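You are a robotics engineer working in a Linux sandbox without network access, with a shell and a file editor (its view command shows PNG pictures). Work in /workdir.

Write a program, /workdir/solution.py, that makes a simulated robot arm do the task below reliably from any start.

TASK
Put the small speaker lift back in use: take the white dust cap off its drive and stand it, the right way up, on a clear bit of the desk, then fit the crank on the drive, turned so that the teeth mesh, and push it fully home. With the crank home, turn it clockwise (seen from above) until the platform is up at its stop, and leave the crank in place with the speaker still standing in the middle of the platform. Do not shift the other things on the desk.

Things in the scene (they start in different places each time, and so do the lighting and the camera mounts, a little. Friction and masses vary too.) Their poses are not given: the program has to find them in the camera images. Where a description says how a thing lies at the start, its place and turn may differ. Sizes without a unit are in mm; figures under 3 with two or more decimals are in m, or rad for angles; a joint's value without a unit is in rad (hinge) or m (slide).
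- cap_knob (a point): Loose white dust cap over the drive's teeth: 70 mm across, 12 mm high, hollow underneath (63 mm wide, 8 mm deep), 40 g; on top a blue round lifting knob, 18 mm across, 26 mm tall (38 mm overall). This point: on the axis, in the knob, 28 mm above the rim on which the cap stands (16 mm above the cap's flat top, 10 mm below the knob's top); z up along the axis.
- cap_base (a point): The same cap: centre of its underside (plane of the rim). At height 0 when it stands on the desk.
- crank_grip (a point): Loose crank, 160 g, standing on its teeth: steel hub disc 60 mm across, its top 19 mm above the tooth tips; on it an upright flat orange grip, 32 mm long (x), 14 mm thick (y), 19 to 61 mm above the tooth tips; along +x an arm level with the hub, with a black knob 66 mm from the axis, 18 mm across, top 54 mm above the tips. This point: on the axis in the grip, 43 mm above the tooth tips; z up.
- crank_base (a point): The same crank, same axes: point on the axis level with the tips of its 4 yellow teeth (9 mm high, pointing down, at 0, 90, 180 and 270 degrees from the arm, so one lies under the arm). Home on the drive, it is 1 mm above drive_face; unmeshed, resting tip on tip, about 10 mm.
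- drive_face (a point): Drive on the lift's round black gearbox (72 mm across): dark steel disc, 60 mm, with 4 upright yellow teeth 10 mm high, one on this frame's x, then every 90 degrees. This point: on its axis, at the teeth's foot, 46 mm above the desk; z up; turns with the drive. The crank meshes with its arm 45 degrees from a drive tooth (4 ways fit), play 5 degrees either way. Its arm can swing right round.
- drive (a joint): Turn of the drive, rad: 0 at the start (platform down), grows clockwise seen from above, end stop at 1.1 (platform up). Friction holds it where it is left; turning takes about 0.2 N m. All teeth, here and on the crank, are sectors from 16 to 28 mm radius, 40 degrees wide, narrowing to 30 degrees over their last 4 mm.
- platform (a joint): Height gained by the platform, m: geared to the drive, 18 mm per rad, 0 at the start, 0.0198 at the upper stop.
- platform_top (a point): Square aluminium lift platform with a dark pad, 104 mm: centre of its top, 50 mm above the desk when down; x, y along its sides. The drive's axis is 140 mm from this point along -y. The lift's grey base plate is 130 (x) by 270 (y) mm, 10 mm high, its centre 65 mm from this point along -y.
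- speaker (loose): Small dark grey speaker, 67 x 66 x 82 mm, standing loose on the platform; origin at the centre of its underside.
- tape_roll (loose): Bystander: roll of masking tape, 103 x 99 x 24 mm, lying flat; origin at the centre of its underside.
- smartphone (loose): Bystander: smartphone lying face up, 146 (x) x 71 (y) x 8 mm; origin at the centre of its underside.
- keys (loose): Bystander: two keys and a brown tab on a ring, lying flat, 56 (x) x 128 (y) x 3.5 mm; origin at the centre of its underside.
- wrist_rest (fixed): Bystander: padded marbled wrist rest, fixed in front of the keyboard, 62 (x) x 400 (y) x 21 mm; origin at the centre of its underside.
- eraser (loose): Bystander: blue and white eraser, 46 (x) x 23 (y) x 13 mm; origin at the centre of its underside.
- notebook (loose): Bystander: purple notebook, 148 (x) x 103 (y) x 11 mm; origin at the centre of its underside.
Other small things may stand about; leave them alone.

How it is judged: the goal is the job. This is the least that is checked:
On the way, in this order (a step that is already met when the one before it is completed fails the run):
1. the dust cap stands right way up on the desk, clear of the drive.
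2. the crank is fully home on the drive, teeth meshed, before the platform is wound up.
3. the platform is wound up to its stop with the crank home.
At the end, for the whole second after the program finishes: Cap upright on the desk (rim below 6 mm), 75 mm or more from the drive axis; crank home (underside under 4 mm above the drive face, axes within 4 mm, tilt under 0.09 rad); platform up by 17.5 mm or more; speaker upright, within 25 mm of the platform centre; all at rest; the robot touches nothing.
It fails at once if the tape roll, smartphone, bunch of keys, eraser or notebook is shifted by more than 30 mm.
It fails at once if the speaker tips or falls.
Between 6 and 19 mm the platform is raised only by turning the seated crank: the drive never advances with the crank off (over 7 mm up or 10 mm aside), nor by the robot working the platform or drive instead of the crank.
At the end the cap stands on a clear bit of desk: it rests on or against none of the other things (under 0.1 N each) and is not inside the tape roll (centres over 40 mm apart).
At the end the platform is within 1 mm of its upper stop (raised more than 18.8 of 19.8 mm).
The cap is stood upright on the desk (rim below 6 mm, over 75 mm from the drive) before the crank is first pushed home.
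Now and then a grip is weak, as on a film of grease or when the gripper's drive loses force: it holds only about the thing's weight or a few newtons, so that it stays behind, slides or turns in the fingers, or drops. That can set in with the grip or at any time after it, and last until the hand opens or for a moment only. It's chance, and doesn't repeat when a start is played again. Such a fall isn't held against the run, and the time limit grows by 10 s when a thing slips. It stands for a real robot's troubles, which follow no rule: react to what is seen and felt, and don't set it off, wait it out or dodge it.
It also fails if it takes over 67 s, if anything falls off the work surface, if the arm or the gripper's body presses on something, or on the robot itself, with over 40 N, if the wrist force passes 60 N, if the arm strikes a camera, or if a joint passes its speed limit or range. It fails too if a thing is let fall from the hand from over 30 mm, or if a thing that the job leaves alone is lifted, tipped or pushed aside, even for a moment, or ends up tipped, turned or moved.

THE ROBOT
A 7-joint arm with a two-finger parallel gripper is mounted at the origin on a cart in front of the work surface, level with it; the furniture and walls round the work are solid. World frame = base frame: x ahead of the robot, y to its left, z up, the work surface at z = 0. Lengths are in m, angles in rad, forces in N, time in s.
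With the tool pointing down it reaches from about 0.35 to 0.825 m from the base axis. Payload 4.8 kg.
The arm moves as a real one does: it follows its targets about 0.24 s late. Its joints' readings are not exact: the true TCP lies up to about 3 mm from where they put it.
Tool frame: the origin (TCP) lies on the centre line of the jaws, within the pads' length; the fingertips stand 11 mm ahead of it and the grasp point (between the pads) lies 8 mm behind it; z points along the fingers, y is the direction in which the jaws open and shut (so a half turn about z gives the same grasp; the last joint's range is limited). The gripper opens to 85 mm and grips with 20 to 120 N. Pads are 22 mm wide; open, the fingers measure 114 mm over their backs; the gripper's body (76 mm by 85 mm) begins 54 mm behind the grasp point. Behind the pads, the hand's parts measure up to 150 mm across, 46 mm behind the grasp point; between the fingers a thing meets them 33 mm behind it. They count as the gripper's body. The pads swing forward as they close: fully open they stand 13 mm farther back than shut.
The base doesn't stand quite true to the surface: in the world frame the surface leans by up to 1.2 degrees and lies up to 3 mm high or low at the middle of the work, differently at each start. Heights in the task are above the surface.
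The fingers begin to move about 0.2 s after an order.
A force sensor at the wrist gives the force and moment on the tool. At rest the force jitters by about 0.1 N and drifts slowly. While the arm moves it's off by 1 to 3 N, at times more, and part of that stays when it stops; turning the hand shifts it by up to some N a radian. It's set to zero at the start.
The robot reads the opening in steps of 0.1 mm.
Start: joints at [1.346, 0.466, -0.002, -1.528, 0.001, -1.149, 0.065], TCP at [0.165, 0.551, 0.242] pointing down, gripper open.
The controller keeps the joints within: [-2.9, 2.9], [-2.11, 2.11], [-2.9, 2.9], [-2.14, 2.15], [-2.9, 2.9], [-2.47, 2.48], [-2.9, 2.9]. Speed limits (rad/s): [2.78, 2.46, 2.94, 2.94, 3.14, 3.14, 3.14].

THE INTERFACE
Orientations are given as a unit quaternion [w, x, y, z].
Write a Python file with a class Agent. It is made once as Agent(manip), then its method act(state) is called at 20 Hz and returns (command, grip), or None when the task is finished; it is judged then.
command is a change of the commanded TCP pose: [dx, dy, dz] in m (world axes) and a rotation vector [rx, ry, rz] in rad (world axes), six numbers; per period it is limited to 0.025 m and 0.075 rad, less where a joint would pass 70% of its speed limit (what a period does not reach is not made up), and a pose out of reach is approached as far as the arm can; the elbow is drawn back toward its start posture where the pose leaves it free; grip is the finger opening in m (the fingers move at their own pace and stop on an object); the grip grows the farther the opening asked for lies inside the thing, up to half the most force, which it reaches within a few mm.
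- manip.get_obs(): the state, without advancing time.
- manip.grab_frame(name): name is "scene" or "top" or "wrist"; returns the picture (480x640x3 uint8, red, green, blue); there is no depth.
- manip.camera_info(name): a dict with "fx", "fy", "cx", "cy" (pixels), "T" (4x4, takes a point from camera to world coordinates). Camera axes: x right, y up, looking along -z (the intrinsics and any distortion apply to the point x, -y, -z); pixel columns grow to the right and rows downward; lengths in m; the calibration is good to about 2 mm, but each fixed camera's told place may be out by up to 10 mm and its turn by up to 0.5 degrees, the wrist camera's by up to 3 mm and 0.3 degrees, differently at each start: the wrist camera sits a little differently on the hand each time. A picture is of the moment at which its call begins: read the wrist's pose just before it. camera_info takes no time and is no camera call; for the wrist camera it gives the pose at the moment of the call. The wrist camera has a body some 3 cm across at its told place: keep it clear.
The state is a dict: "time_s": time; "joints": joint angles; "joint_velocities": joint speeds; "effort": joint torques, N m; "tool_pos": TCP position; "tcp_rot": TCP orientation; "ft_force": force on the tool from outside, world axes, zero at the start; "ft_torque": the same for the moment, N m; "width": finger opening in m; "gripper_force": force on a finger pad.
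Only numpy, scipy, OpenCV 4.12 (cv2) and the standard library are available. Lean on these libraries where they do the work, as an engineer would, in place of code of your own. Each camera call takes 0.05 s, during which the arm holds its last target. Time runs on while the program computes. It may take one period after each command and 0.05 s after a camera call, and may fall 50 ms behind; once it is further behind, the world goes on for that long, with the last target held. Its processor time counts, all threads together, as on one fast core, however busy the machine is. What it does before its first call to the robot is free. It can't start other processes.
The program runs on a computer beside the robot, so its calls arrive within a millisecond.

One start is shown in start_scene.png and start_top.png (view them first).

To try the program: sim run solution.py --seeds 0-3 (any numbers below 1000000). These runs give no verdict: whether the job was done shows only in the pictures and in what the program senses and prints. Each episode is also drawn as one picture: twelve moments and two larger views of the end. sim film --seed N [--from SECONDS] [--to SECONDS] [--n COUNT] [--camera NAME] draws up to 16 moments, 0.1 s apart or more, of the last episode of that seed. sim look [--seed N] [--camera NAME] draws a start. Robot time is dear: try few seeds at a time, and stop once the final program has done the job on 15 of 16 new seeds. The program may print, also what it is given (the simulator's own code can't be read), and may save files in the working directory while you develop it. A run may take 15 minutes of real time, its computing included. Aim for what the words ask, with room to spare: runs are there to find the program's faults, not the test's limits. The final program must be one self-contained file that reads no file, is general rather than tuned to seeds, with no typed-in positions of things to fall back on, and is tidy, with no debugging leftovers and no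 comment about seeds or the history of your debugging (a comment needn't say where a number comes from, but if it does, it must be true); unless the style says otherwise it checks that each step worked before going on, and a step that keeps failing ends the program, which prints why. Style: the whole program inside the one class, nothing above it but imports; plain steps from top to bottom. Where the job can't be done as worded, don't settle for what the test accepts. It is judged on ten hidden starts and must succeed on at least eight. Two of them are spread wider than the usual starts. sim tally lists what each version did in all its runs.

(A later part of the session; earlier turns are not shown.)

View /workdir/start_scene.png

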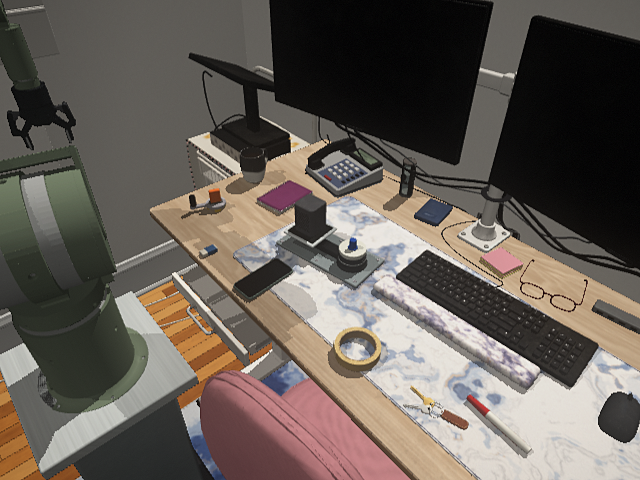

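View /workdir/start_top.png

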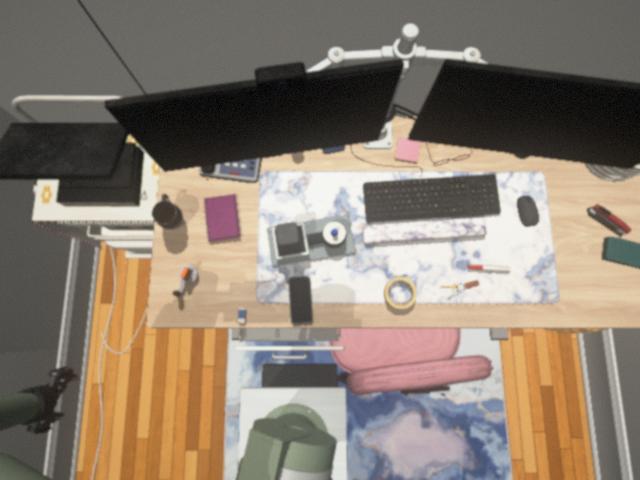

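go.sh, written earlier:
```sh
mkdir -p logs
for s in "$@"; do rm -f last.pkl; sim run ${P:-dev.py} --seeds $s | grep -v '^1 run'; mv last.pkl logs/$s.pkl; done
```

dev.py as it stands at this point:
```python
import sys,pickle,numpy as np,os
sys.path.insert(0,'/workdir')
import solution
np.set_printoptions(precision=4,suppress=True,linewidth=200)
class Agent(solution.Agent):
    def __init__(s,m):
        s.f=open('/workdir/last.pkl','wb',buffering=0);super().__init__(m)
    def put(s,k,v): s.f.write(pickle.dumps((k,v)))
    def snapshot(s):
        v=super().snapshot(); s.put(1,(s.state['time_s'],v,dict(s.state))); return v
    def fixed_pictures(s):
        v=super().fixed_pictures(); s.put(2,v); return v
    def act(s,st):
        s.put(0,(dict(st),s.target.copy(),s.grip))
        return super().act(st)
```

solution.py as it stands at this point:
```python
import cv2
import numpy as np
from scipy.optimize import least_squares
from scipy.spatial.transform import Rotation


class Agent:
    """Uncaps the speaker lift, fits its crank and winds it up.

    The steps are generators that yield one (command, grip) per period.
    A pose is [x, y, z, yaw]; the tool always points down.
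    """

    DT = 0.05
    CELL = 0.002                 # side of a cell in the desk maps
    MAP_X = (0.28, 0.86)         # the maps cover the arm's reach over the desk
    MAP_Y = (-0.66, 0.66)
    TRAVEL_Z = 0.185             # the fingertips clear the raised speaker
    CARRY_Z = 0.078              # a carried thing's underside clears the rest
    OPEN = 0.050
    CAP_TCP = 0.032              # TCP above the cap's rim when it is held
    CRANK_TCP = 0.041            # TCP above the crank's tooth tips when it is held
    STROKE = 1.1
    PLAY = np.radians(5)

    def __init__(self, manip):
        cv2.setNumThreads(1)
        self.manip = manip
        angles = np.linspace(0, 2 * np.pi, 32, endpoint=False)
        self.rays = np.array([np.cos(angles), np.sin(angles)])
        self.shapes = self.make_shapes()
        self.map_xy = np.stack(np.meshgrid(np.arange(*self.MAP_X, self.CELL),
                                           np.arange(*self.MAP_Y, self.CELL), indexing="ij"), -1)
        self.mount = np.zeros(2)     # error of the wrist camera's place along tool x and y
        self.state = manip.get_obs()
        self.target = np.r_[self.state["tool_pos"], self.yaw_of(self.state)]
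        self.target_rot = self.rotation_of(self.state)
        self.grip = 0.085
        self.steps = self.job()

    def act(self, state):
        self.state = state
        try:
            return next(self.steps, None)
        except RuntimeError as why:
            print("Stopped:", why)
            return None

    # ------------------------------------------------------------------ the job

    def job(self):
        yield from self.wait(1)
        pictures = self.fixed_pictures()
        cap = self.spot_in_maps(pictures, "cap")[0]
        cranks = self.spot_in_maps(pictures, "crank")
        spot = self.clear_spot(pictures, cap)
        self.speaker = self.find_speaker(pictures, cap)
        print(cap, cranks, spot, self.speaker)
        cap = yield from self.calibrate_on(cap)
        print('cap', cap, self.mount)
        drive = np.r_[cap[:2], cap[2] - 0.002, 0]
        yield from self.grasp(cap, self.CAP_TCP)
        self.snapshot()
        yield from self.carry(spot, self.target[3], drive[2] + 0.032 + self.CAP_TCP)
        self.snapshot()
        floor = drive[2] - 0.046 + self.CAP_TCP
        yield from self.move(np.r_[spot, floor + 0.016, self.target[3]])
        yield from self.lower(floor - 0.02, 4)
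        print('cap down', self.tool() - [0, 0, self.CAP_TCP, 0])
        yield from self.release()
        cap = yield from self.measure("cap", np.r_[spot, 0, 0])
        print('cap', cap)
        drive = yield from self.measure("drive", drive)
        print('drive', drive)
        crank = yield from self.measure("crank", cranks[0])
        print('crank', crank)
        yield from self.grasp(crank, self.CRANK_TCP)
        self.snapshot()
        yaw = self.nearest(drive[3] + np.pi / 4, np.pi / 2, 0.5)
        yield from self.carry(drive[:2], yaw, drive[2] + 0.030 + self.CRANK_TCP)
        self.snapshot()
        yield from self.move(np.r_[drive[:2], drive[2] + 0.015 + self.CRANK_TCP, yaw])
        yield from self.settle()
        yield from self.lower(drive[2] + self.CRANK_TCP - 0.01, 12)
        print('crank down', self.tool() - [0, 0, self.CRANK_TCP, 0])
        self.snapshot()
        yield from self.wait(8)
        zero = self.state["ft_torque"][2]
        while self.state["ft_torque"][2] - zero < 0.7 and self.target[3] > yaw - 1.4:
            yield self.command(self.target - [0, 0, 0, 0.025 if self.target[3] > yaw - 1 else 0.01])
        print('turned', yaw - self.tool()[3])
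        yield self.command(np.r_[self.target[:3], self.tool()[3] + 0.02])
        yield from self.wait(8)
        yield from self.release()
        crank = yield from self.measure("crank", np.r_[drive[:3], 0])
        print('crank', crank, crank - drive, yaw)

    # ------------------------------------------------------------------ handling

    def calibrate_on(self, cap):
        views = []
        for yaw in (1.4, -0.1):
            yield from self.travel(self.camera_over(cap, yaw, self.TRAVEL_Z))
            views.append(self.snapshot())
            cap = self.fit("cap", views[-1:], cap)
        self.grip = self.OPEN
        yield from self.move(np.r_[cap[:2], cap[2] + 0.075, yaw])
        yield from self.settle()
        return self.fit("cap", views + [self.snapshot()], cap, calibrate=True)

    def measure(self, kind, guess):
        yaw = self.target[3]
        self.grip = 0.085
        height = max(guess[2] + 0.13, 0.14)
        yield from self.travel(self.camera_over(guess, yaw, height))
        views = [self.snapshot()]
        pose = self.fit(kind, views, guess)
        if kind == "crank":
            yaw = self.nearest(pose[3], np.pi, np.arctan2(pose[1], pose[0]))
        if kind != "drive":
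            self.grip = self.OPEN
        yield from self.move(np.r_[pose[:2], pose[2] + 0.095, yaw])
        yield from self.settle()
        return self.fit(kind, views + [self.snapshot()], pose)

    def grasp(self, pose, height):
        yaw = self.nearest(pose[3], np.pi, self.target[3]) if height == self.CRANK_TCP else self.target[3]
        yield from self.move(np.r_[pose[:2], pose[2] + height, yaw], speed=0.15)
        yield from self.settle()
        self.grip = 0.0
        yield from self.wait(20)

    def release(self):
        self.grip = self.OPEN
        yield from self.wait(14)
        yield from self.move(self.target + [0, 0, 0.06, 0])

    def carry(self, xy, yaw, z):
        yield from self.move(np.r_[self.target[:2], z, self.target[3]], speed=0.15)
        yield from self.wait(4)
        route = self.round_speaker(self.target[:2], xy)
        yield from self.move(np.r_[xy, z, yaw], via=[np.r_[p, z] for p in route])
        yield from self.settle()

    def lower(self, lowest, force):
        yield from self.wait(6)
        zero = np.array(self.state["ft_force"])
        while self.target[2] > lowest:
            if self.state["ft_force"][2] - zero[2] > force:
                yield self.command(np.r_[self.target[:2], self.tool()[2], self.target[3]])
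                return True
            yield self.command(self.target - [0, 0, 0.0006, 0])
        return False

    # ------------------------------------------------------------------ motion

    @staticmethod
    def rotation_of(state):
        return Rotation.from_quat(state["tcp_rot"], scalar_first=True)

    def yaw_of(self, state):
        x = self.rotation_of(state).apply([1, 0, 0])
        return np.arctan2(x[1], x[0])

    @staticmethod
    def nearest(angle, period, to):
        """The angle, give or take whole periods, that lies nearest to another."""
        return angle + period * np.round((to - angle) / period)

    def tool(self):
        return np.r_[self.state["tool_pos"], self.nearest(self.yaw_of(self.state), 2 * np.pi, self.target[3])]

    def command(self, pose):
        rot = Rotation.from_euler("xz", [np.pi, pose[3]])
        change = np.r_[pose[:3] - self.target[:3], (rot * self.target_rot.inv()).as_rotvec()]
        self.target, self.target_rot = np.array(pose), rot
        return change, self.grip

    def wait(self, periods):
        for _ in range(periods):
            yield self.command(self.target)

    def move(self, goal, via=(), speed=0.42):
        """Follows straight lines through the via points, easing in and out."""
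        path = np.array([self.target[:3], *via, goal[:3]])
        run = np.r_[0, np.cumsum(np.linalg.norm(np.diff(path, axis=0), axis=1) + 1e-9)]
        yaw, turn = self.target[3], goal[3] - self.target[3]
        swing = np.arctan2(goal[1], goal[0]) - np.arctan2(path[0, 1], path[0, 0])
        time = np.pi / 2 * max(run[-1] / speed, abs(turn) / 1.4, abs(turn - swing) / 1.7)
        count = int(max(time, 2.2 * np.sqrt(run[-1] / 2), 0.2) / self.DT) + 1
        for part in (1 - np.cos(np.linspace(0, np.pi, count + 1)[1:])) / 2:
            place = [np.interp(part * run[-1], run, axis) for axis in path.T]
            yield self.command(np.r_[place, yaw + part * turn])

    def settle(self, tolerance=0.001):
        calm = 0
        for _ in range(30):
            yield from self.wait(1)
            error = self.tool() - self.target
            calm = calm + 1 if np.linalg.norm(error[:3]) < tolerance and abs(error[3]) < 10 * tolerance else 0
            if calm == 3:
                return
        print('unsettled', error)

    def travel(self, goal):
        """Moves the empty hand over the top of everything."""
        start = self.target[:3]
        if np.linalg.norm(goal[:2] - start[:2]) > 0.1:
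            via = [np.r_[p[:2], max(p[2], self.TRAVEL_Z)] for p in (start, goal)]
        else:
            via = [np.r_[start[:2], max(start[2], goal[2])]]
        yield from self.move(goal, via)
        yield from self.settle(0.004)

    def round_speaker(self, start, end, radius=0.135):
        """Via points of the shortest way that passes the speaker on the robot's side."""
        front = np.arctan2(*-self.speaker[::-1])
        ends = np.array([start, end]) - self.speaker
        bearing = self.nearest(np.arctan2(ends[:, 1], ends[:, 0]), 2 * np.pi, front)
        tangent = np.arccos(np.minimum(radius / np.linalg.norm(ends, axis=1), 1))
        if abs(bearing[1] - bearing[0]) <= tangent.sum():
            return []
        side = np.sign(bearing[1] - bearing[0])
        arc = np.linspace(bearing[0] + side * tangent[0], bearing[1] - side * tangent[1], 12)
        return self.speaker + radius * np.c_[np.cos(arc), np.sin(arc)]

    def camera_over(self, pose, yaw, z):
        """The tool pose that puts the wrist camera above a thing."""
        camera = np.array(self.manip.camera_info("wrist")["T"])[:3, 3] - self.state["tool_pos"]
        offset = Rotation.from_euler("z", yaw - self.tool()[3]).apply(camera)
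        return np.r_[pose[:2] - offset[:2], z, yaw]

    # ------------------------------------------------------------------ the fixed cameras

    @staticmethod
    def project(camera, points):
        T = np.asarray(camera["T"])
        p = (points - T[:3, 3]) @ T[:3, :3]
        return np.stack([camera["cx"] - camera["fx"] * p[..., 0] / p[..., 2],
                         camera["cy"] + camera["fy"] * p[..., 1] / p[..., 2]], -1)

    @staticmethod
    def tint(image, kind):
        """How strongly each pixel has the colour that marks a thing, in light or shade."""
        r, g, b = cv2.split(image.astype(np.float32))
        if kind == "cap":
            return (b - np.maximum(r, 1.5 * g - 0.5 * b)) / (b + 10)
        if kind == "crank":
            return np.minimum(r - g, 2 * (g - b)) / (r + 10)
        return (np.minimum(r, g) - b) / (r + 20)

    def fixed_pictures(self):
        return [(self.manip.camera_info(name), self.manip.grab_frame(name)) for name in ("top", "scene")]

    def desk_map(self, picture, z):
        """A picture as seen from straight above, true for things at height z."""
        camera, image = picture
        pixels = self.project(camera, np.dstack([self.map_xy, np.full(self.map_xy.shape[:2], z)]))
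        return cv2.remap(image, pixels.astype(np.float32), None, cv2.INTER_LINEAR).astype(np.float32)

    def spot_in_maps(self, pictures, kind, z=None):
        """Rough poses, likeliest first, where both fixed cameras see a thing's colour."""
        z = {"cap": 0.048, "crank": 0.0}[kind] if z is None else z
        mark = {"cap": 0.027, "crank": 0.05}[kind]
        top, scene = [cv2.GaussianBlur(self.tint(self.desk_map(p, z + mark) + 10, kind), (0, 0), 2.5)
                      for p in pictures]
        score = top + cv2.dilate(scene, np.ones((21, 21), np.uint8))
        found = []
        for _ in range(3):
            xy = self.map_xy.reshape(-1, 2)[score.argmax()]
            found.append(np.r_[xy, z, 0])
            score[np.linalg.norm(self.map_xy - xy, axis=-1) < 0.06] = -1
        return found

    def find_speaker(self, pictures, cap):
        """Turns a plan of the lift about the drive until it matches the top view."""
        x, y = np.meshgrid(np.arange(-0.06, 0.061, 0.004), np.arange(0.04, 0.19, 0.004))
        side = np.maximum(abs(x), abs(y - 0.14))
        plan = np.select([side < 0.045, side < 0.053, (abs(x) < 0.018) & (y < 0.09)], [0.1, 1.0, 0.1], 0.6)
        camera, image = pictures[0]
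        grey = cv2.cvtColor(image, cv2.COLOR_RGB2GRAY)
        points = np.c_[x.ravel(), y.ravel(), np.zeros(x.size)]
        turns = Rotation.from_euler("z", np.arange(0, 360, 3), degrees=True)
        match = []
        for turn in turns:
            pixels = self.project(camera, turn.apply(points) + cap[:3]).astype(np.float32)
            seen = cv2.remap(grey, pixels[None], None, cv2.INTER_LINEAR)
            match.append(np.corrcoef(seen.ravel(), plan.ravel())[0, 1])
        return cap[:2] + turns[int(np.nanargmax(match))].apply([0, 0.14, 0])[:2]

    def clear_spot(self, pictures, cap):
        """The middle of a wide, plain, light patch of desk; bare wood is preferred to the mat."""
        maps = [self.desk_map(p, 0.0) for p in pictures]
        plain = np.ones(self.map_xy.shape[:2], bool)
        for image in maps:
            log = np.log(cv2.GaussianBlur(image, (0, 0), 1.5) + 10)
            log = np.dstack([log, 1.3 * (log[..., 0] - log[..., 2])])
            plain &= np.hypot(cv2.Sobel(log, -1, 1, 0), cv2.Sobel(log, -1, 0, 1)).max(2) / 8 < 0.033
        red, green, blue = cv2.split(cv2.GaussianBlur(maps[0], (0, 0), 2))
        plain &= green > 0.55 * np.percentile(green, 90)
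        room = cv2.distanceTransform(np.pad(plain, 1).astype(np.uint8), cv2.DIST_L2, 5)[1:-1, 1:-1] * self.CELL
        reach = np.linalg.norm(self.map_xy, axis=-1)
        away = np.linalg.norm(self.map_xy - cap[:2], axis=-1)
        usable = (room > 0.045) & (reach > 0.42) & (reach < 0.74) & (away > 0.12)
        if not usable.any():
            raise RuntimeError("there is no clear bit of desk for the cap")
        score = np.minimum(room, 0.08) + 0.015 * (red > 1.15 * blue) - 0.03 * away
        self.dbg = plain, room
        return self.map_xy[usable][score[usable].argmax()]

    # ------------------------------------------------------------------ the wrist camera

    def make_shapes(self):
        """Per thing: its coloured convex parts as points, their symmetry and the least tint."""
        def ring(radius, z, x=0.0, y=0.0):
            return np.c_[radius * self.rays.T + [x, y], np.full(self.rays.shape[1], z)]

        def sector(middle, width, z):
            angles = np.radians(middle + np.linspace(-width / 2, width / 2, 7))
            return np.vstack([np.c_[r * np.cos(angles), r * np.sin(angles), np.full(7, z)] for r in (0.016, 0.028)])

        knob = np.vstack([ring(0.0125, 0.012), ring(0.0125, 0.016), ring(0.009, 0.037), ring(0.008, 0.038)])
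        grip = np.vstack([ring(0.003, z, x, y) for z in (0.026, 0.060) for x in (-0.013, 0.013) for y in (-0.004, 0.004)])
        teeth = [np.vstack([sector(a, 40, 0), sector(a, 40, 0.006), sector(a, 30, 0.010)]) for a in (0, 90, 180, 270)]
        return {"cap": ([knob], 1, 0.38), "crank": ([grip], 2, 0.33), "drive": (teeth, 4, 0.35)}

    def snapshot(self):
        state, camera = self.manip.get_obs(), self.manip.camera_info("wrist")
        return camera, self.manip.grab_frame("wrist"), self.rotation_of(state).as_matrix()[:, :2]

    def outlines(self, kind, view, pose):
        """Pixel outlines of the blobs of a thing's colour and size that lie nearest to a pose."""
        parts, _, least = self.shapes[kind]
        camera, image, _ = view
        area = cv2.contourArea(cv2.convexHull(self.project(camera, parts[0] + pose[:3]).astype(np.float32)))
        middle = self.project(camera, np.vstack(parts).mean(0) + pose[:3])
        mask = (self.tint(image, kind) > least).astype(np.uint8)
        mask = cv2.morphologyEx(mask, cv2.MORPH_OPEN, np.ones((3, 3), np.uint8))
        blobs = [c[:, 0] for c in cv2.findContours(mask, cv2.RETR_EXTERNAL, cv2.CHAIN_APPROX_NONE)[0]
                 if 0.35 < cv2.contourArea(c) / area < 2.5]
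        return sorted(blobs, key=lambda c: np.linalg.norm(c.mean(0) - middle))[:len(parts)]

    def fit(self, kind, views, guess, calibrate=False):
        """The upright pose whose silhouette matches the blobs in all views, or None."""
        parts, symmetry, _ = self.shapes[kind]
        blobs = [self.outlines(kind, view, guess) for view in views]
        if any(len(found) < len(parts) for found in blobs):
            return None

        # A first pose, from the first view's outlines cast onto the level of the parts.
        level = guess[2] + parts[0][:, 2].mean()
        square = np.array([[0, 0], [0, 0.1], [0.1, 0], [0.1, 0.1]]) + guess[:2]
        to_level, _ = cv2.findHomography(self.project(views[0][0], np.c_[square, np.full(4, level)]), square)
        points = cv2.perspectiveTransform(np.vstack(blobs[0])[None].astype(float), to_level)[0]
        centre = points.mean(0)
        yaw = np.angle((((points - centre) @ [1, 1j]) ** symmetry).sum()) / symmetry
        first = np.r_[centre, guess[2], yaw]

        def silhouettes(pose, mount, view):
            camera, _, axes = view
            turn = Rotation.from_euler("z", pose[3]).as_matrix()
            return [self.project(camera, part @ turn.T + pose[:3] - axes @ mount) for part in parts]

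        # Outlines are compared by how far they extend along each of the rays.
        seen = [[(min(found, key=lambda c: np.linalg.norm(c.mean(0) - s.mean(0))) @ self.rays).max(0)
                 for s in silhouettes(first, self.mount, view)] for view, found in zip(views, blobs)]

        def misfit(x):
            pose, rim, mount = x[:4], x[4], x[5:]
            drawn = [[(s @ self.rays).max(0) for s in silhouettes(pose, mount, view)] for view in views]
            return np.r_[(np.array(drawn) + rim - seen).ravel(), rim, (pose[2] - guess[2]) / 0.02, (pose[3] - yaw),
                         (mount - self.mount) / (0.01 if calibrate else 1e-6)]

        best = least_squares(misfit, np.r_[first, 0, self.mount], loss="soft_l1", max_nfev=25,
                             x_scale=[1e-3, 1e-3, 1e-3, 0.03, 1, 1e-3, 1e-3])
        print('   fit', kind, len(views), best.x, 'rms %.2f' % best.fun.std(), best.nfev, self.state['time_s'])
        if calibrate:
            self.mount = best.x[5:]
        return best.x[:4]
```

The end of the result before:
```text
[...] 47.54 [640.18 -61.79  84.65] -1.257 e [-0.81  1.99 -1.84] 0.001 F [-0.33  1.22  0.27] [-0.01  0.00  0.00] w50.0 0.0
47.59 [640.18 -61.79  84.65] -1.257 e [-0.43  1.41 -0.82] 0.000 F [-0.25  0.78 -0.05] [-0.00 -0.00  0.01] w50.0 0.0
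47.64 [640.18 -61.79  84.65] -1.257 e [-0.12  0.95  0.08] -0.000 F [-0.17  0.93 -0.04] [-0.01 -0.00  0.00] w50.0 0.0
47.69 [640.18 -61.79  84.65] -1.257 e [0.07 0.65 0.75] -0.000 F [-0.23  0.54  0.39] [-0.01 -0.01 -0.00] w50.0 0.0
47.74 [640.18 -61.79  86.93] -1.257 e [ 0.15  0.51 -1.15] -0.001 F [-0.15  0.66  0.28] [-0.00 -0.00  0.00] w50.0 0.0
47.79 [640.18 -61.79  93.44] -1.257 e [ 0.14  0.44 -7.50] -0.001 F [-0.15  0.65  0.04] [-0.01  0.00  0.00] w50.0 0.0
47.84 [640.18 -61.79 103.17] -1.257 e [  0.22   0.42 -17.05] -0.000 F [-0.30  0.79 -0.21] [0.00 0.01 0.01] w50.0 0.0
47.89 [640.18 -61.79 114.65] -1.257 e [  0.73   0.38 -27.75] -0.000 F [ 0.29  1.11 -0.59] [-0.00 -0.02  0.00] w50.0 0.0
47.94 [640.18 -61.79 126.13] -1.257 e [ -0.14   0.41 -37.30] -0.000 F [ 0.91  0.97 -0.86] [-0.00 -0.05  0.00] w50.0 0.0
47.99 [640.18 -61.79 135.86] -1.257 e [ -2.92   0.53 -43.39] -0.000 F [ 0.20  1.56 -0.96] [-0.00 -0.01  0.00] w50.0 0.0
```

```bash
cd /workdir; cat > solution.py <<'E'
import cv2
import numpy as np
from scipy.optimize import least_squares
from scipy.spatial.transform import Rotation


class Agent:
    """Uncaps the speaker lift, fits its crank and winds it up.

    Every step is a generator that yields one (command, grip) per period.
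    A pose is [x, y, z, yaw, lean about x, lean about y]. A thing's pose is that of
    the middle of its underside; the tool points down when its lean is zero.
    """

    DT = 0.05
    TRIES = 4
    CELL = 0.002                            # side of a cell in the desk maps
    MAP_X, MAP_Y = (0.28, 0.86), (-0.66, 0.66)   # the part of the desk the arm can reach
    TRAVEL_Z = 0.185                        # the fingertips clear the raised speaker
    OPEN = 0.048                            # finger opening around the knob and the grip
    HOLD = {"cap": 0.033, "crank": 0.044}   # TCP above a held thing's underside
    DRIVE_HEIGHT = 0.046
    STROKE = 1.1

    def __init__(self, manip):
        cv2.setNumThreads(1)
        self.manip = manip
        angles = np.linspace(0, 2 * np.pi, 32, endpoint=False)
        self.rays = np.array([np.cos(angles), np.sin(angles)])
        self.shapes = self.make_shapes()
        self.map_xy = np.stack(np.meshgrid(np.arange(*self.MAP_X, self.CELL),
                                           np.arange(*self.MAP_Y, self.CELL), indexing="ij"), -1)
        self.mount = np.zeros(2)            # error of the wrist camera's place, along tool x and y
        self.speaker = None                 # where the speaker stands
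        self.carry_z = None                 # height of a carried thing's underside
        self.gripped = None                 # outline of the held thing when the fingers closed
        self.state = manip.get_obs()
        self.target = np.zeros(6)
        self.target = self.tool()
        self.grip = 0.085
        self.steps = self.job()

    def act(self, state):
        self.state = state
        try:
            return next(self.steps, None)
        except RuntimeError as why:
            print("Stopped:", why)
            return None

    # ---------------------------------------------------------------- the job

    def job(self):
        # 1. Rough places from the fixed cameras.
        pictures = self.fixed_pictures()
        rough_cap = self.candidates(pictures, "cap", self.DRIVE_HEIGHT)[0]
        cranks = self.candidates(pictures, "crank", 0.0)
        speaker = self.find_speaker(pictures, rough_cap)
        spot = self.clear_spot(pictures, rough_cap, speaker)

        # 2. Measure the cap closely, which also calibrates the cameras.
        cap = yield from self.calibrate_on(rough_cap)
        shift = cap[:2] - rough_cap[:2]
        self.speaker = speaker + shift
        face = cap[2] - 0.002
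        self.carry_z = face + 0.038

        # 3. Stand the cap on the desk.
        yield from self.stand_cap(cap, self.pose(spot + shift, face - self.DRIVE_HEIGHT))

        # 4. Mesh the crank with the drive and push it home.
        home = yield from self.fit_crank(self.pose(cap[:2], face), cranks)

        # 5. Wind the platform up to its stop.
        yield from self.wind_up(home)
        print("Done: the cap is on the desk, the crank is home and the platform is at its stop.")

    def calibrate_on(self, cap):
        """Two looks a quarter turn apart show where the wrist camera sits; a third gives depth."""
        views = []
        for yaw in (1.4, 0.0):
            yield from self.travel(self.camera_over(cap, yaw))
            views.append(self.snapshot())
            cap = self.fit("cap", views[-1:], cap)
            if cap is None:
                raise RuntimeError("the cap is not where the fixed cameras put it")
        self.grip = self.OPEN
        yield from self.go(self.pose(cap[:2], cap[2] + 0.075, yaw), 0.008)
        cap = self.fit("cap", views + [self.snapshot()], cap, calibrate=True)
        if cap is None:
            raise RuntimeError("the wrist camera's looks at the cap disagree")
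        return cap

    def stand_cap(self, cap, spot):
        for _ in range(self.TRIES):
            if (yield from self.pick_up("cap", cap)) and (yield from self.carry("cap", spot[:2], self.target[3])):
                yield from self.put_down("cap", spot, 0.012)
                cap = yield from self.look("cap", spot)
                if cap is not None and np.linalg.norm(cap[:2] - spot[:2]) < 0.01 and abs(cap[2] - spot[2]) < 0.016:
                    return
                print("The cap is not standing on its spot.")
            else:
                print("The cap slipped.")
                yield from self.recover("cap", cap if self.is_over(cap) else spot)
            cap = yield from self.find("cap", [self.pose(self.target[:2], spot[2] + 0.02)])
            if np.linalg.norm(cap[:2] - spot[:2]) < 0.01 and abs(cap[2] - spot[2]) < 0.012 and not cap[4:].any():
                return
        raise RuntimeError("the cap could not be stood on the desk")

    def fit_crank(self, drive, guesses):
        """Ends with the crank home and lightly held; returns its pose there."""
        teeth = rest = None
        for _ in range(self.TRIES):
            if teeth is None:
                teeth = yield from self.look("drive", drive)
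                if teeth is None:
                    raise RuntimeError("the drive's teeth cannot be seen")
            crank = yield from self.find("crank", guesses)
            rest = crank if rest is None else rest
            yaw = self.nearest(teeth[3] + np.pi / 4, np.pi / 2, np.clip(self.target[3], 0.0, 1.0))
            home = self.pose(teeth[:2], drive[2] + 0.001, yaw)
            if (yield from self.pick_up("crank", crank)) and (yield from self.carry("crank", home[:2], yaw)):
                if (yield from self.push_home(home, 0.014)):
                    return home
                print("The crank did not go home.")
                teeth = None
            else:
                print("The crank slipped.")
            yield from self.recover("crank", rest)
            guesses = [self.pose(self.target[:2], rest[2] + 0.01)]
        raise RuntimeError("the crank could not be fitted")

    def wind_up(self, home):
        for _ in range(self.TRIES):
            felt_stop = yield from self.turn_to_stop(home)
            yield from self.let_go()
            crank = yield from self.find("crank", [home])
            if np.linalg.norm(crank[:2] - home[:2]) > 0.006:
                raise RuntimeError("the crank has come off the drive")
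            crank[3] = self.nearest(crank[3], np.pi, home[3] - self.STROKE / 2)
            is_home = np.linalg.norm(crank[:2] - home[:2]) < 0.003 and crank[2] < home[2] + 0.004
            print("final", crank - home, felt_stop)
            if felt_stop and is_home and home[3] - crank[3] > self.STROKE:
                return
            print("The crank is not home at the stop yet.")
            yield from self.go(self.tool_on(crank, 0.095), 0.008)
            if (yield from self.grasp("crank", crank)):
                yield from self.push_home(self.pose(crank[:2], home[2], crank[3]), crank[2] - home[2])
        raise RuntimeError("the platform could not be wound up")

    # ---------------------------------------------------------------- handling

    def grasp(self, kind, thing):
        """Closes the fingers on a thing; tells whether they hold it."""
        goal = self.tool_on(thing, self.HOLD[kind])
        goal[3] = self.nearest(thing[3], np.pi, self.target[3]) if kind == "crank" else self.target[3]
        yield from self.go(goal, 0.0015, speed=0.12)
        self.grip = 0.0
        yield from self.wait(12)
        self.gripped = self.outline_in_hand(kind)
        return self.gripped is not None and 0.010 < self.state["width"] < 0.022

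    def pick_up(self, kind, thing):
        if not (yield from self.grasp(kind, thing)):
            return False
        height = max(self.carry_z, thing[2] + 0.02) + self.HOLD[kind]
        yield from self.move(self.pose(self.target[:2], height, self.target[3]), speed=0.15)
        yield from self.wait(4)
        return self.slip(kind) < 4

    def carry(self, kind, xy, yaw):
        """Takes the held thing round the speaker, and stops as soon as it slips."""
        for period, step in enumerate(self.move_at_carry_height(kind, xy, yaw)):
            yield step
            if self.is_empty() or (period % 8 == 7 and self.slip(kind) > 4):
                yield from self.move(np.r_[self.tool()[:2], self.target[2:]])
                return False
        return self.slip(kind) < 4

    def move_at_carry_height(self, kind, xy, yaw):
        z = max(self.carry_z + self.HOLD[kind], self.target[2])
        yield from self.go(self.pose(xy, z, yaw), 0.005, via=[np.r_[p, z] for p in self.round_speaker(xy)])

    def recover(self, kind, place):
        """Sets a badly held thing down at a safe place; ends with the hand open above the thing."""
        if not self.is_empty() and not self.is_over(place):
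            yield from self.move(self.pose(self.target[:2], self.carry_z + self.HOLD[kind] + 0.02, self.target[3]), speed=0.15)
            for step in self.move_at_carry_height(kind, place[:2], self.target[3]):
                yield step
                if self.is_empty():
                    yield from self.move(np.r_[self.tool()[:2], self.target[2:]])
                    break
        if self.is_empty():
            yield from self.let_go()
        else:
            yield from self.put_down(kind, place, 0.035)

    def put_down(self, kind, place, gap):
        z = place[2] + self.HOLD[kind]
        start = self.pose(place[:2], min(z + gap, self.target[2]), self.target[3])
        yield from self.lower(start, z - 0.015, squeeze=9, speed=0.012, force=lambda: 3)
        yield from self.let_go()

    def push_home(self, home, gap):
        """Lowers the held crank into mesh; tells whether it sits home."""
        z = home[2] + self.HOLD["crank"]
        near = lambda: self.tool()[2] < z + 0.004
        yield from self.lower(self.pose(home[:2], z + gap, home[3]), z - 0.008, squeeze=14, speed=0.008,
                              force=lambda: 6 if near() else 18)
        print("seat", self.tool()[2] - z, self.slip("crank"), self.state["time_s"])
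        return near() and not self.is_empty() and self.slip("crank") < 8

    def lower(self, start, lowest, squeeze, speed, force):
        """Comes down until something pushes back.

        The arm is very stiff, so the grip is first eased to the given squeeze:
        the thing can then slide in the fingers instead of being crushed down.
        """
        yield from self.go(start, 0.004, speed=0.2)
        held = self.grip = self.state["width"]
        unloaded = None
        for period in range(200):
            self.grip = np.clip(self.grip + 2.2e-6 * (self.state["gripper_force"] - squeeze), held - 0.001, held + 0.003)
            step = np.zeros(6)
            if period == 6:
                unloaded = np.array(self.state["ft_force"])
            if period >= 6:
                load = self.state["ft_force"] - unloaded
                if load[2] > force() or self.tool()[2] < lowest:
                    break
                step[:3] = *self.give_way(load), -speed * self.DT
            yield self.command(self.target + step)
        self.unloaded = unloaded
        yield self.command(np.r_[self.target[:2], self.tool()[2], self.target[3:]])

    def turn_to_stop(self, home):
        """Turns the crank clockwise, pressed lightly home; tells whether the stop was felt."""
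        floor = self.target[2] - 0.003
        zero = self.state["ft_torque"][2]
        rate = 0.0
        while not self.is_empty() and self.state["width"] < 0.022:
            turned = home[3] - self.tool()[3]
            load = self.state["ft_force"] - self.unloaded
            if self.state["ft_torque"][2] - zero > 0.55 or np.linalg.norm(load) > 40:
                yield self.command(np.r_[self.target[:3], self.tool()[3], 0, 0])
                print("stop", turned, load, self.state["ft_torque"][2] - zero)
                return turned > self.STROKE and np.linalg.norm(load) < 40
            if turned > self.STROKE + 0.3:
                break
            wanted = 0.5 if home[3] - self.target[3] < self.STROKE - 0.1 else 0.15
            rate += np.clip(wanted - rate, -0.05, 0.05)
            press = np.clip(2e-5 * (load[2] - 6), floor - self.target[2], 2e-4)
            yield self.command(self.target + [*self.give_way(load), press, -rate * self.DT, 0, 0])
        return False

    @staticmethod
    def give_way(load):
        """A small sideways step with any sideways load beyond the sensor's error."""
        return np.clip(1e-5 * (load[:2] - np.clip(load[:2], -4, 4)), -2e-4, 2e-4)

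    def let_go(self):
        self.grip = self.OPEN
        yield from self.wait(9)
        yield from self.move(self.pose(self.target[:2], max(self.target[2] + 0.04, 0.13), self.target[3]))

    def is_empty(self):
        return self.state["width"] < 0.008

    def is_over(self, place):
        return np.linalg.norm(self.target[:2] - place[:2]) < 0.015

    def slip(self, kind):
        """How far, in pixels, the held thing has moved since the fingers closed."""
        outline = self.outline_in_hand(kind)
        if outline is None or self.gripped is None:
            return np.inf
        return np.percentile(abs(outline - self.gripped), 85)

    # ---------------------------------------------------------------- motion

    @staticmethod
    def pose(xy, z, yaw=0.0):
        return np.r_[xy, z, yaw, 0.0, 0.0]

    @staticmethod
    def rotation(pose):
        return Rotation.from_euler("zxy", pose[3:6])

    @staticmethod
    def nearest(angle, period, to):
        """The angle, give or take whole periods, that lies nearest to another."""
        return angle + period * np.round((to - angle) / period)

    def tool(self):
        upright = Rotation.from_quat(self.state["tcp_rot"], scalar_first=True) * Rotation.from_euler("x", np.pi)
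        yaw, *lean = upright.as_euler("zxy")
        return np.r_[self.state["tool_pos"], self.nearest(yaw, 2 * np.pi, self.target[3]), lean]

    def tool_on(self, thing, height):
        """The tool pose on a thing's axis, at a height above its underside."""
        return np.r_[thing[:3] + self.rotation(thing).apply([0, 0, height]), thing[3:]]

    def camera_over(self, thing, yaw):
        """The tool pose, at travel height, that puts the wrist camera above a thing."""
        tool = self.tool()
        camera = np.asarray(self.manip.camera_info("wrist")["T"])[:3, 3] - tool[:3]
        offset = (Rotation.from_euler("z", yaw) * self.rotation(tool).inv()).apply(camera)
        return self.pose(thing[:2] - offset[:2], self.TRAVEL_Z, yaw)

    def command(self, pose):
        turn = self.rotation(pose) * self.rotation(self.target).inv()
        change = np.r_[pose[:3] - self.target[:3], turn.as_rotvec()]
        self.target = np.array(pose)
        return change, self.grip

    def wait(self, periods):
        for _ in range(periods):
            yield self.command(self.target)

    def move(self, goal, via=(), speed=0.42):
        """Leads the target along straight lines through the via points, easing in and out."""
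        start = self.target
        path = np.array([start[:3], *via, goal[:3]])
        run = np.r_[0, np.cumsum(np.linalg.norm(np.diff(path, axis=0), axis=1) + 1e-9)]
        turn = goal[3:] - start[3:]
        swing = np.arctan2(goal[1], goal[0]) - np.arctan2(start[1], start[0])
        time = np.pi / 2 * max(run[-1] / speed, np.linalg.norm(turn) / 1.4, abs(turn[0] - swing) / 1.7)
        count = int(max(time, 1.6 * np.sqrt(run[-1])) / self.DT) + 2
        for part in (1 - np.cos(np.linspace(0, np.pi, count + 1)[1:])) / 2:
            place = [np.interp(part * run[-1], run, axis) for axis in path.T]
            yield self.command(np.r_[place, start[3:] + part * turn])

    def go(self, goal, tolerance, via=(), speed=0.42):
        """Moves and waits for the arm; makes up for any commands the controller cut short."""
        for _ in range(3):
            yield from self.move(goal, via, speed)
            calm = 0
            for _ in range(30):
                yield from self.wait(1)
                error = np.linalg.norm((self.tool() - goal) * [1, 1, 1, 0.1, 0.1, 0.1])
                calm = calm + 1 if error < tolerance else 0
                if calm == 3:
                    return
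            if error < 0.004:
                return
            self.target, via = self.tool(), ()
        raise RuntimeError(f"the arm cannot reach {goal[:3].round(3)}")

    def travel(self, goal):
        """Moves the empty hand over the top of everything."""
        self.grip = 0.085
        yield from self.go(goal, 0.01, via=[np.r_[self.target[:2], max(self.target[2], goal[2])]])

    def round_speaker(self, end, radius=0.165):
        """Via points that keep a carried thing clear of the speaker, on the robot's side."""
        ends = np.array([self.target[:2], end]) - self.speaker
        front = np.arctan2(-self.speaker[1], -self.speaker[0])
        bearing = self.nearest(np.arctan2(ends[:, 1], ends[:, 0]), 2 * np.pi, front)
        ratio = np.linalg.norm(ends, axis=1) / radius
        tangent = np.arccos(np.minimum(ratio, 1 / ratio))
        if abs(bearing[1] - bearing[0]) <= tangent.sum():
            return []
        side = np.sign(bearing[1] - bearing[0])
        arc = np.linspace(bearing[0] + side * tangent[0], bearing[1] - side * tangent[1], 12)
        return self.speaker + radius * np.c_[np.cos(arc), np.sin(arc)]

    # ---------------------------------------------------------------- the fixed cameras

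    @staticmethod
    def project(camera, points):
        T = np.asarray(camera["T"])
        p = (points - T[:3, 3]) @ T[:3, :3]
        return np.stack([camera["cx"] - camera["fx"] * p[..., 0] / p[..., 2],
                         camera["cy"] + camera["fy"] * p[..., 1] / p[..., 2]], -1)

    @staticmethod
    def tint(image, kind):
        """How strongly each pixel has the colour that marks a thing, in light or in shade."""
        r, g, b = cv2.split(image.astype(np.float32))
        if kind == "cap":
            return (b - np.maximum(r, 1.5 * g - 0.5 * b)) / (b + 10)
        if kind == "crank":
            return np.minimum(r - g, 2 * (g - b)) / (r + 10)
        return (np.minimum(r, g) - b) / (r + 20)

    def fixed_pictures(self):
        return [(self.manip.camera_info(name), self.manip.grab_frame(name)) for name in ("top", "scene")]

    def desk_map(self, picture, z):
        """A picture as seen from straight above, true for things at height z."""
        camera, image = picture
        pixels = self.project(camera, np.dstack([self.map_xy, np.full(self.map_xy.shape[:2], z)]))
        return cv2.remap(image, pixels.astype(np.float32), None, cv2.INTER_LINEAR).astype(np.float32)

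    def candidates(self, pictures, kind, z):
        """Rough poses, likeliest first, at which both fixed cameras see a thing's colour."""
        level = z + self.shapes[kind][0][0][:, 2].mean()
        top, scene = [cv2.GaussianBlur(self.tint(self.desk_map(picture, level) + 10, kind), (0, 0), 2.5)
                      for picture in pictures]
        score = top + cv2.dilate(scene, np.ones((21, 21), np.uint8))
        score[abs(np.linalg.norm(self.map_xy, axis=-1) - 0.59) > 0.22] = -1
        found = []
        for _ in range(3):
            xy = self.map_xy.reshape(-1, 2)[score.argmax()]
            found.append(self.pose(xy, z))
            score[np.linalg.norm(self.map_xy - xy, axis=-1) < 0.06] = -1
        return found

    def find_speaker(self, pictures, cap):
        """Turns a light-and-dark plan of the lift about the drive until it matches the top view."""
        x, y = np.meshgrid(np.arange(-0.06, 0.061, 0.004), np.arange(0.04, 0.19, 0.004))
        side = np.maximum(abs(x), abs(y - 0.14))
        plan = np.select([side < 0.045, side < 0.053, (abs(x) < 0.018) & (y < 0.09)], [0.1, 1.0, 0.1], 0.6)
        points = np.c_[x.ravel(), y.ravel(), np.zeros(x.size)]
        camera, image = pictures[0]
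        grey = cv2.cvtColor(image, cv2.COLOR_RGB2GRAY).astype(np.float32)
        turns = Rotation.from_euler("z", np.arange(0, 360, 3), degrees=True)
        match = []
        for turn in turns:
            pixels = self.project(camera, turn.apply(points) + cap[:3]).astype(np.float32)
            seen = cv2.remap(grey, pixels[None], None, cv2.INTER_LINEAR)
            match.append(np.corrcoef(seen.ravel(), plan.ravel())[0, 1])
        return cap[:2] + turns[int(np.nanargmax(match))].apply([0, 0.14, 0])[:2]

    def clear_spot(self, pictures, cap, speaker):
        """The middle of a wide, plain, light patch of desk; bare wood is preferred to the mat."""
        def room_in(mask):
            return cv2.distanceTransform(np.pad(mask, 1).astype(np.uint8), cv2.DIST_L2, 5)[1:-1, 1:-1] * self.CELL

        maps = [self.desk_map(picture, 0.0) for picture in pictures]
        red, green, blue = cv2.split(cv2.GaussianBlur(maps[0], (0, 0), 2))
        light = green > 0.55 * np.percentile(green, 90)
        plain = light.copy()
        for image in maps:
            log = np.log(cv2.GaussianBlur(image, (0, 0), 1.5) + 10)
            log = np.dstack([log, 1.3 * (log[..., 0] - log[..., 2])])
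            plain &= np.hypot(cv2.Sobel(log, -1, 1, 0), cv2.Sobel(log, -1, 0, 1)).max(2) / 8 < 0.033
        room = room_in(plain)
        reach, from_cap, from_speaker = [np.linalg.norm(self.map_xy - p, axis=-1) for p in (0, cap[:2], speaker)]
        usable = (room > 0.042) & (reach > 0.42) & (reach < 0.74) & (from_cap > 0.12) & (from_speaker > 0.14)
        if not usable.any():
            raise RuntimeError("there is no clear bit of desk for the cap")
        score = (np.minimum(room, 0.075) + 0.3 * np.minimum(room_in(light), 0.09)
                 + 0.015 * (red > 1.15 * blue) - 0.03 * from_cap)
        return self.map_xy[usable][score[usable].argmax()]

    # ---------------------------------------------------------------- the wrist camera

    def make_shapes(self):
        """Per thing: its coloured convex parts as points, their symmetry, and their least tint."""
        def ring(radius, z, x=0.0, y=0.0):
            return np.c_[radius * self.rays.T + [x, y], np.full(self.rays.shape[1], z)]

        def sector(middle, width, z):
            angles = np.radians(middle + np.linspace(-width / 2, width / 2, 7))
            return np.vstack([np.c_[r * np.cos(angles), r * np.sin(angles), np.full(7, z)] for r in (0.016, 0.028)])

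        knob = np.vstack([ring(0.0125, 0.012), ring(0.0125, 0.016), ring(0.009, 0.037), ring(0.008, 0.038)])
        grip = np.vstack([ring(0.003, z, x, y) for z in (0.026, 0.060) for x in (-0.013, 0.013) for y in (-0.004, 0.004)])
        teeth = [np.vstack([sector(a, 40, 0), sector(a, 40, 0.006), sector(a, 30, 0.010)]) for a in (0, 90, 180, 270)]
        return {"cap": ([knob], 1, 0.33), "crank": ([grip], 2, 0.28), "drive": (teeth, 4, 0.27)}

    def snapshot(self):
        state, camera = self.manip.get_obs(), self.manip.camera_info("wrist")
        axes = Rotation.from_quat(state["tcp_rot"], scalar_first=True).as_matrix()[:, :2]
        return camera, self.manip.grab_frame("wrist"), axes

    def look(self, kind, guess):
        """Puts the camera above a place; returns the pose of the thing there, or None."""
        azimuth = np.arctan2(guess[1], guess[0])
        yield from self.travel(self.camera_over(guess, np.clip(self.target[3], azimuth - 1, azimuth + 1)))
        self.overview = self.snapshot()
        return self.fit(kind, [self.overview], guess)

    def find(self, kind, guesses):
        """Measures a thing from two sides, and ends with the open hand above it."""
        for guess in guesses:
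            thing = yield from self.look(kind, guess)
            if thing is None:
                continue
            yaw = self.target[3]
            if kind == "crank":
                yaw = self.nearest(thing[3], np.pi, np.arctan2(thing[1], thing[0]))
            self.grip = self.OPEN
            if np.linalg.norm(thing[:2] - guess[:2]) > 0.04:
                yield from self.move(self.pose(thing[:2], self.TRAVEL_Z, yaw))
            yield from self.go(self.pose(thing[:2], thing[2] + 0.1, yaw), 0.008)
            thing = self.fit(kind, [self.overview, self.snapshot()], thing)
            if thing is not None:
                return thing
        raise RuntimeError(f"the {kind} cannot be found standing anywhere")

    def outlines(self, kind, view, pose):
        """Pixel outlines of the blobs of a thing's colour and size that lie nearest to a pose."""
        parts, _, least = self.shapes[kind]
        camera, image, _ = view
        drawn = [self.project(camera, self.rotation(pose).apply(part) + pose[:3]) for part in parts]
        area = cv2.contourArea(cv2.convexHull(drawn[0].astype(np.float32)))
        mask = (self.tint(image, kind) > least).astype(np.uint8)
        mask = cv2.morphologyEx(mask, cv2.MORPH_OPEN, np.ones((3, 3), np.uint8))
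        blobs = [c[:, 0] for c in cv2.findContours(mask, cv2.RETR_EXTERNAL, cv2.CHAIN_APPROX_NONE)[0]
                 if 0.35 < cv2.contourArea(c) / area < 3]
        return sorted(blobs, key=lambda c: np.linalg.norm(c.mean(0) - np.vstack(drawn).mean(0)))[:len(parts)]

    def outline_in_hand(self, kind):
        """How far the held thing's blob extends along each of the rays, or None."""
        blobs = self.outlines(kind, self.snapshot(), self.tool_on(self.tool(), -self.HOLD[kind]))
        return (blobs[0] @ self.rays).max(0) if blobs else None

    def fit(self, kind, views, guess, calibrate=False):
        """The pose whose silhouette matches the thing's blobs in all views, or None."""
        parts, symmetry, _ = self.shapes[kind]
        blobs = [self.outlines(kind, view, guess) for view in views]
        if any(len(found) < len(parts) for found in blobs):
            return None

        # A first pose, from the first view's outlines cast onto the level of the parts.
        level = guess[2] + parts[0][:, 2].mean()
        square = np.array([[0, 0], [0, 0.1], [0.1, 0], [0.1, 0.1]]) + guess[:2]
        to_level, _ = cv2.findHomography(self.project(views[0][0], np.c_[square, np.full(4, level)]), square)
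        points = cv2.perspectiveTransform(np.vstack(blobs[0])[None].astype(float), to_level)[0]
        spokes = (points - points.mean(0)) @ [1, 1j]
        first = self.pose(points.mean(0), guess[2], np.angle((spokes ** symmetry).sum()) / symmetry)

        def silhouettes(pose, mount, view):
            camera, _, axes = view
            turn = self.rotation(pose).as_matrix()
            return [self.project(camera, part @ turn.T + pose[:3] - axes @ mount) for part in parts]

        # Outlines are compared by how far they extend along each of the rays.
        seen = np.array([[(min(found, key=lambda c: np.linalg.norm(c.mean(0) - s.mean(0))) @ self.rays).max(0)
                          for s in silhouettes(first, self.mount, view)] for view, found in zip(views, blobs)])

        # The unknowns: the pose, the mount's error, and the blobs' excess width in pixels.
        prior = np.r_[first, self.mount, 0]
        leeway = np.array([1, 1, 0.02, 1, 0.3, 0.3, 0.01, 0.01, 1])

        def misfit(values, free):
            x = prior.copy()
            x[free] = values
            drawn = [[(s @ self.rays).max(0) for s in silhouettes(x[:6], x[6:8], view)] for view in views]
            return np.r_[(np.array(drawn) + x[8] - seen).ravel(), (x - prior) / leeway]

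        # The thing is taken to be upright unless that fits badly.
        for leaning in (False, True):
            free = np.array([True, True, True, symmetry > 1, leaning, leaning, calibrate, calibrate, True])
            best = least_squares(misfit, prior[free], args=(free,), loss="soft_l1", x_scale="jac", max_nfev=30)
            print("   fit", kind, len(views), best.x, "rms %.2f" % best.fun.std(), best.nfev, self.state["time_s"])
            if best.fun.std() < (2.0 if leaning else 0.9):
                prior[free] = best.x
                self.mount = prior[6:8]
                return prior[:6]
        return None
E
cat > dev.py <<'E'
import sys,pickle,numpy as np,os
sys.path.insert(0,'/workdir')
import solution
np.set_printoptions(precision=4,suppress=True,linewidth=200)
class Agent(solution.Agent):
    def __init__(s,m):
        s.f=open('/workdir/last.pkl','wb',buffering=0);super().__init__(m);s.sl=[]
    def put(s,k,v): s.f.write(pickle.dumps((k,v)))
    def snapshot(s):
        v=super().snapshot(); s.put(1,(s.state['time_s'],v,dict(s.state))); return v
    def fixed_pictures(s):
        v=super().fixed_pictures(); s.put(2,v); return v
    def slip(s,k):
        v=super().slip(k); s.sl.append('%.0f:%.1f'%(s.state['time_s'],v)); return v
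    def act(s,st):
        s.put(0,(dict(st),s.target.copy(),s.grip))
        r=super().act(st)
        if r is None: print('slips',*s.sl)
        return r
E
bash go.sh 1 2
```

```text
seed 1: ran (39.15 s, 0.15 s of it while the program computed)
  peaks (forces smoothed over 0.04 s; joint_speed as a share of its limit): {'wrist_N': 34.86, 'joint_speed': 0.4}
  printed:
       fit cap 1 [ 0.5841 -0.1     0.0434 -0.0831] rms 0.24 6 3.6
       fit cap 1 [ 0.5859 -0.0973  0.0358 -0.3511] rms 0.96 6 5.45
       fit cap 1 [ 0.5862 -0.0977  0.0362 -0.0284 -0.0205 -0.3673] rms 0.96 25 5.45
       fit cap 3 [ 0.5864 -0.0996  0.0482  0.0005  0.0024 -0.7728] rms 0.80 10 6.45
       fit cap 1 [ 0.5138  0.1766 -0.0094 -0.6263] rms 0.90 7 16.25
       fit drive 1 [ 0.5856 -0.0992  0.0502  0.6019 -0.9465] rms 0.46 8 17.75
       fit crank 1 [ 0.4444  0.3074 -0.0052 -1.0725 -0.4098] rms 0.20 8 19.8
       fit crank 2 [ 0.4444  0.3078  0.0024 -1.0474 -0.9303] rms 0.50 11 22.4
    seat 0.0035647118134257555 0.7856949583870787 31.25
    stop 1.2317523623740203 [-5.8874 -5.3995  0.7615] 0.6801542882494223
       fit crank 1 [ 0.5868 -0.0992  0.0447  0.2134 -0.658 ] rms 0.17 10 36.85
       fit crank 2 [ 0.5869 -0.0993  0.0466  0.2201 -0.9304] rms 0.27 9 37.8
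    final [ 0.0012 -0.0001 -0.0006 -1.1672  0.      0.    ] True
    Done: the cap is on the desk, the crank is home and the platform is at its stop.
    slips 9:0.2 9:0.0 10:0.2 10:0.0 11:0.0 11:0.2 11:0.0 26:0.2 26:0.2 27:0.2 27:0.6 28:0.6 28:0.7 28:0.4 29:0.6 31:0.8 31:0.8
seed 1 drawn, picture: /workdir/pics/film_31_1.png
seed 2: ran (37.69 s, 0.14 s of it while the program computed)
  peaks (forces smoothed over 0.04 s; joint_speed as a share of its limit): {'wrist_N': 34.32, 'joint_speed': 0.38}
  printed:
       fit cap 1 [ 0.6421 -0.1074  0.0436 -0.0813] rms 0.21 6 3.7917
       fit cap 1 [ 0.6398 -0.1058  0.0429  0.004 ] rms 0.21 5 5.6417
       fit cap 3 [ 0.6418 -0.1052  0.0462  0.002  -0.0007 -0.3172] rms 0.37 12 6.5917
       fit cap 1 [ 0.4372  0.3246 -0.0032 -0.0626] rms 0.21 7 16.1917
       fit drive 1 [ 0.6419 -0.1051  0.0474  0.61   -0.7556] rms 0.51 7 18.3417
       fit crank 1 [ 0.5402  0.2477 -0.0068  0.9041 -0.184 ] rms 0.26 10 20.0917
       fit crank 2 [ 0.5405  0.2478 -0.0001  0.9051 -0.3591] rms 0.47 9 21.5417
    seat -0.0003501249767725728 1.3965506462899924 29.9417
    stop 1.2006956089107559 [ -9.9606 -12.7513  27.0247] 0.6913045882893063
       fit crank 1 [ 0.6419 -0.1057  0.0414  0.2488 -0.3167] rms 0.17 10 35.3917
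       fit crank 2 [ 0.6419 -0.1056  0.0433  0.2578 -0.3891] rms 0.41 10 36.3417
    final [ 0.     -0.0005 -0.0019 -1.1376  0.      0.    ] True
    Done: the cap is on the desk, the crank is home and the platform is at its stop.
    slips 9:0.9 10:0.9 10:1.1 11:1.1 11:1.1 11:0.9 12:0.7 24:0.3 25:0.3 25:0.6 26:0.6 26:0.6 27:0.8 27:0.8 30:1.4 30:1.2
seed 2 drawn, picture: /workdir/pics/film_32_2.png
```

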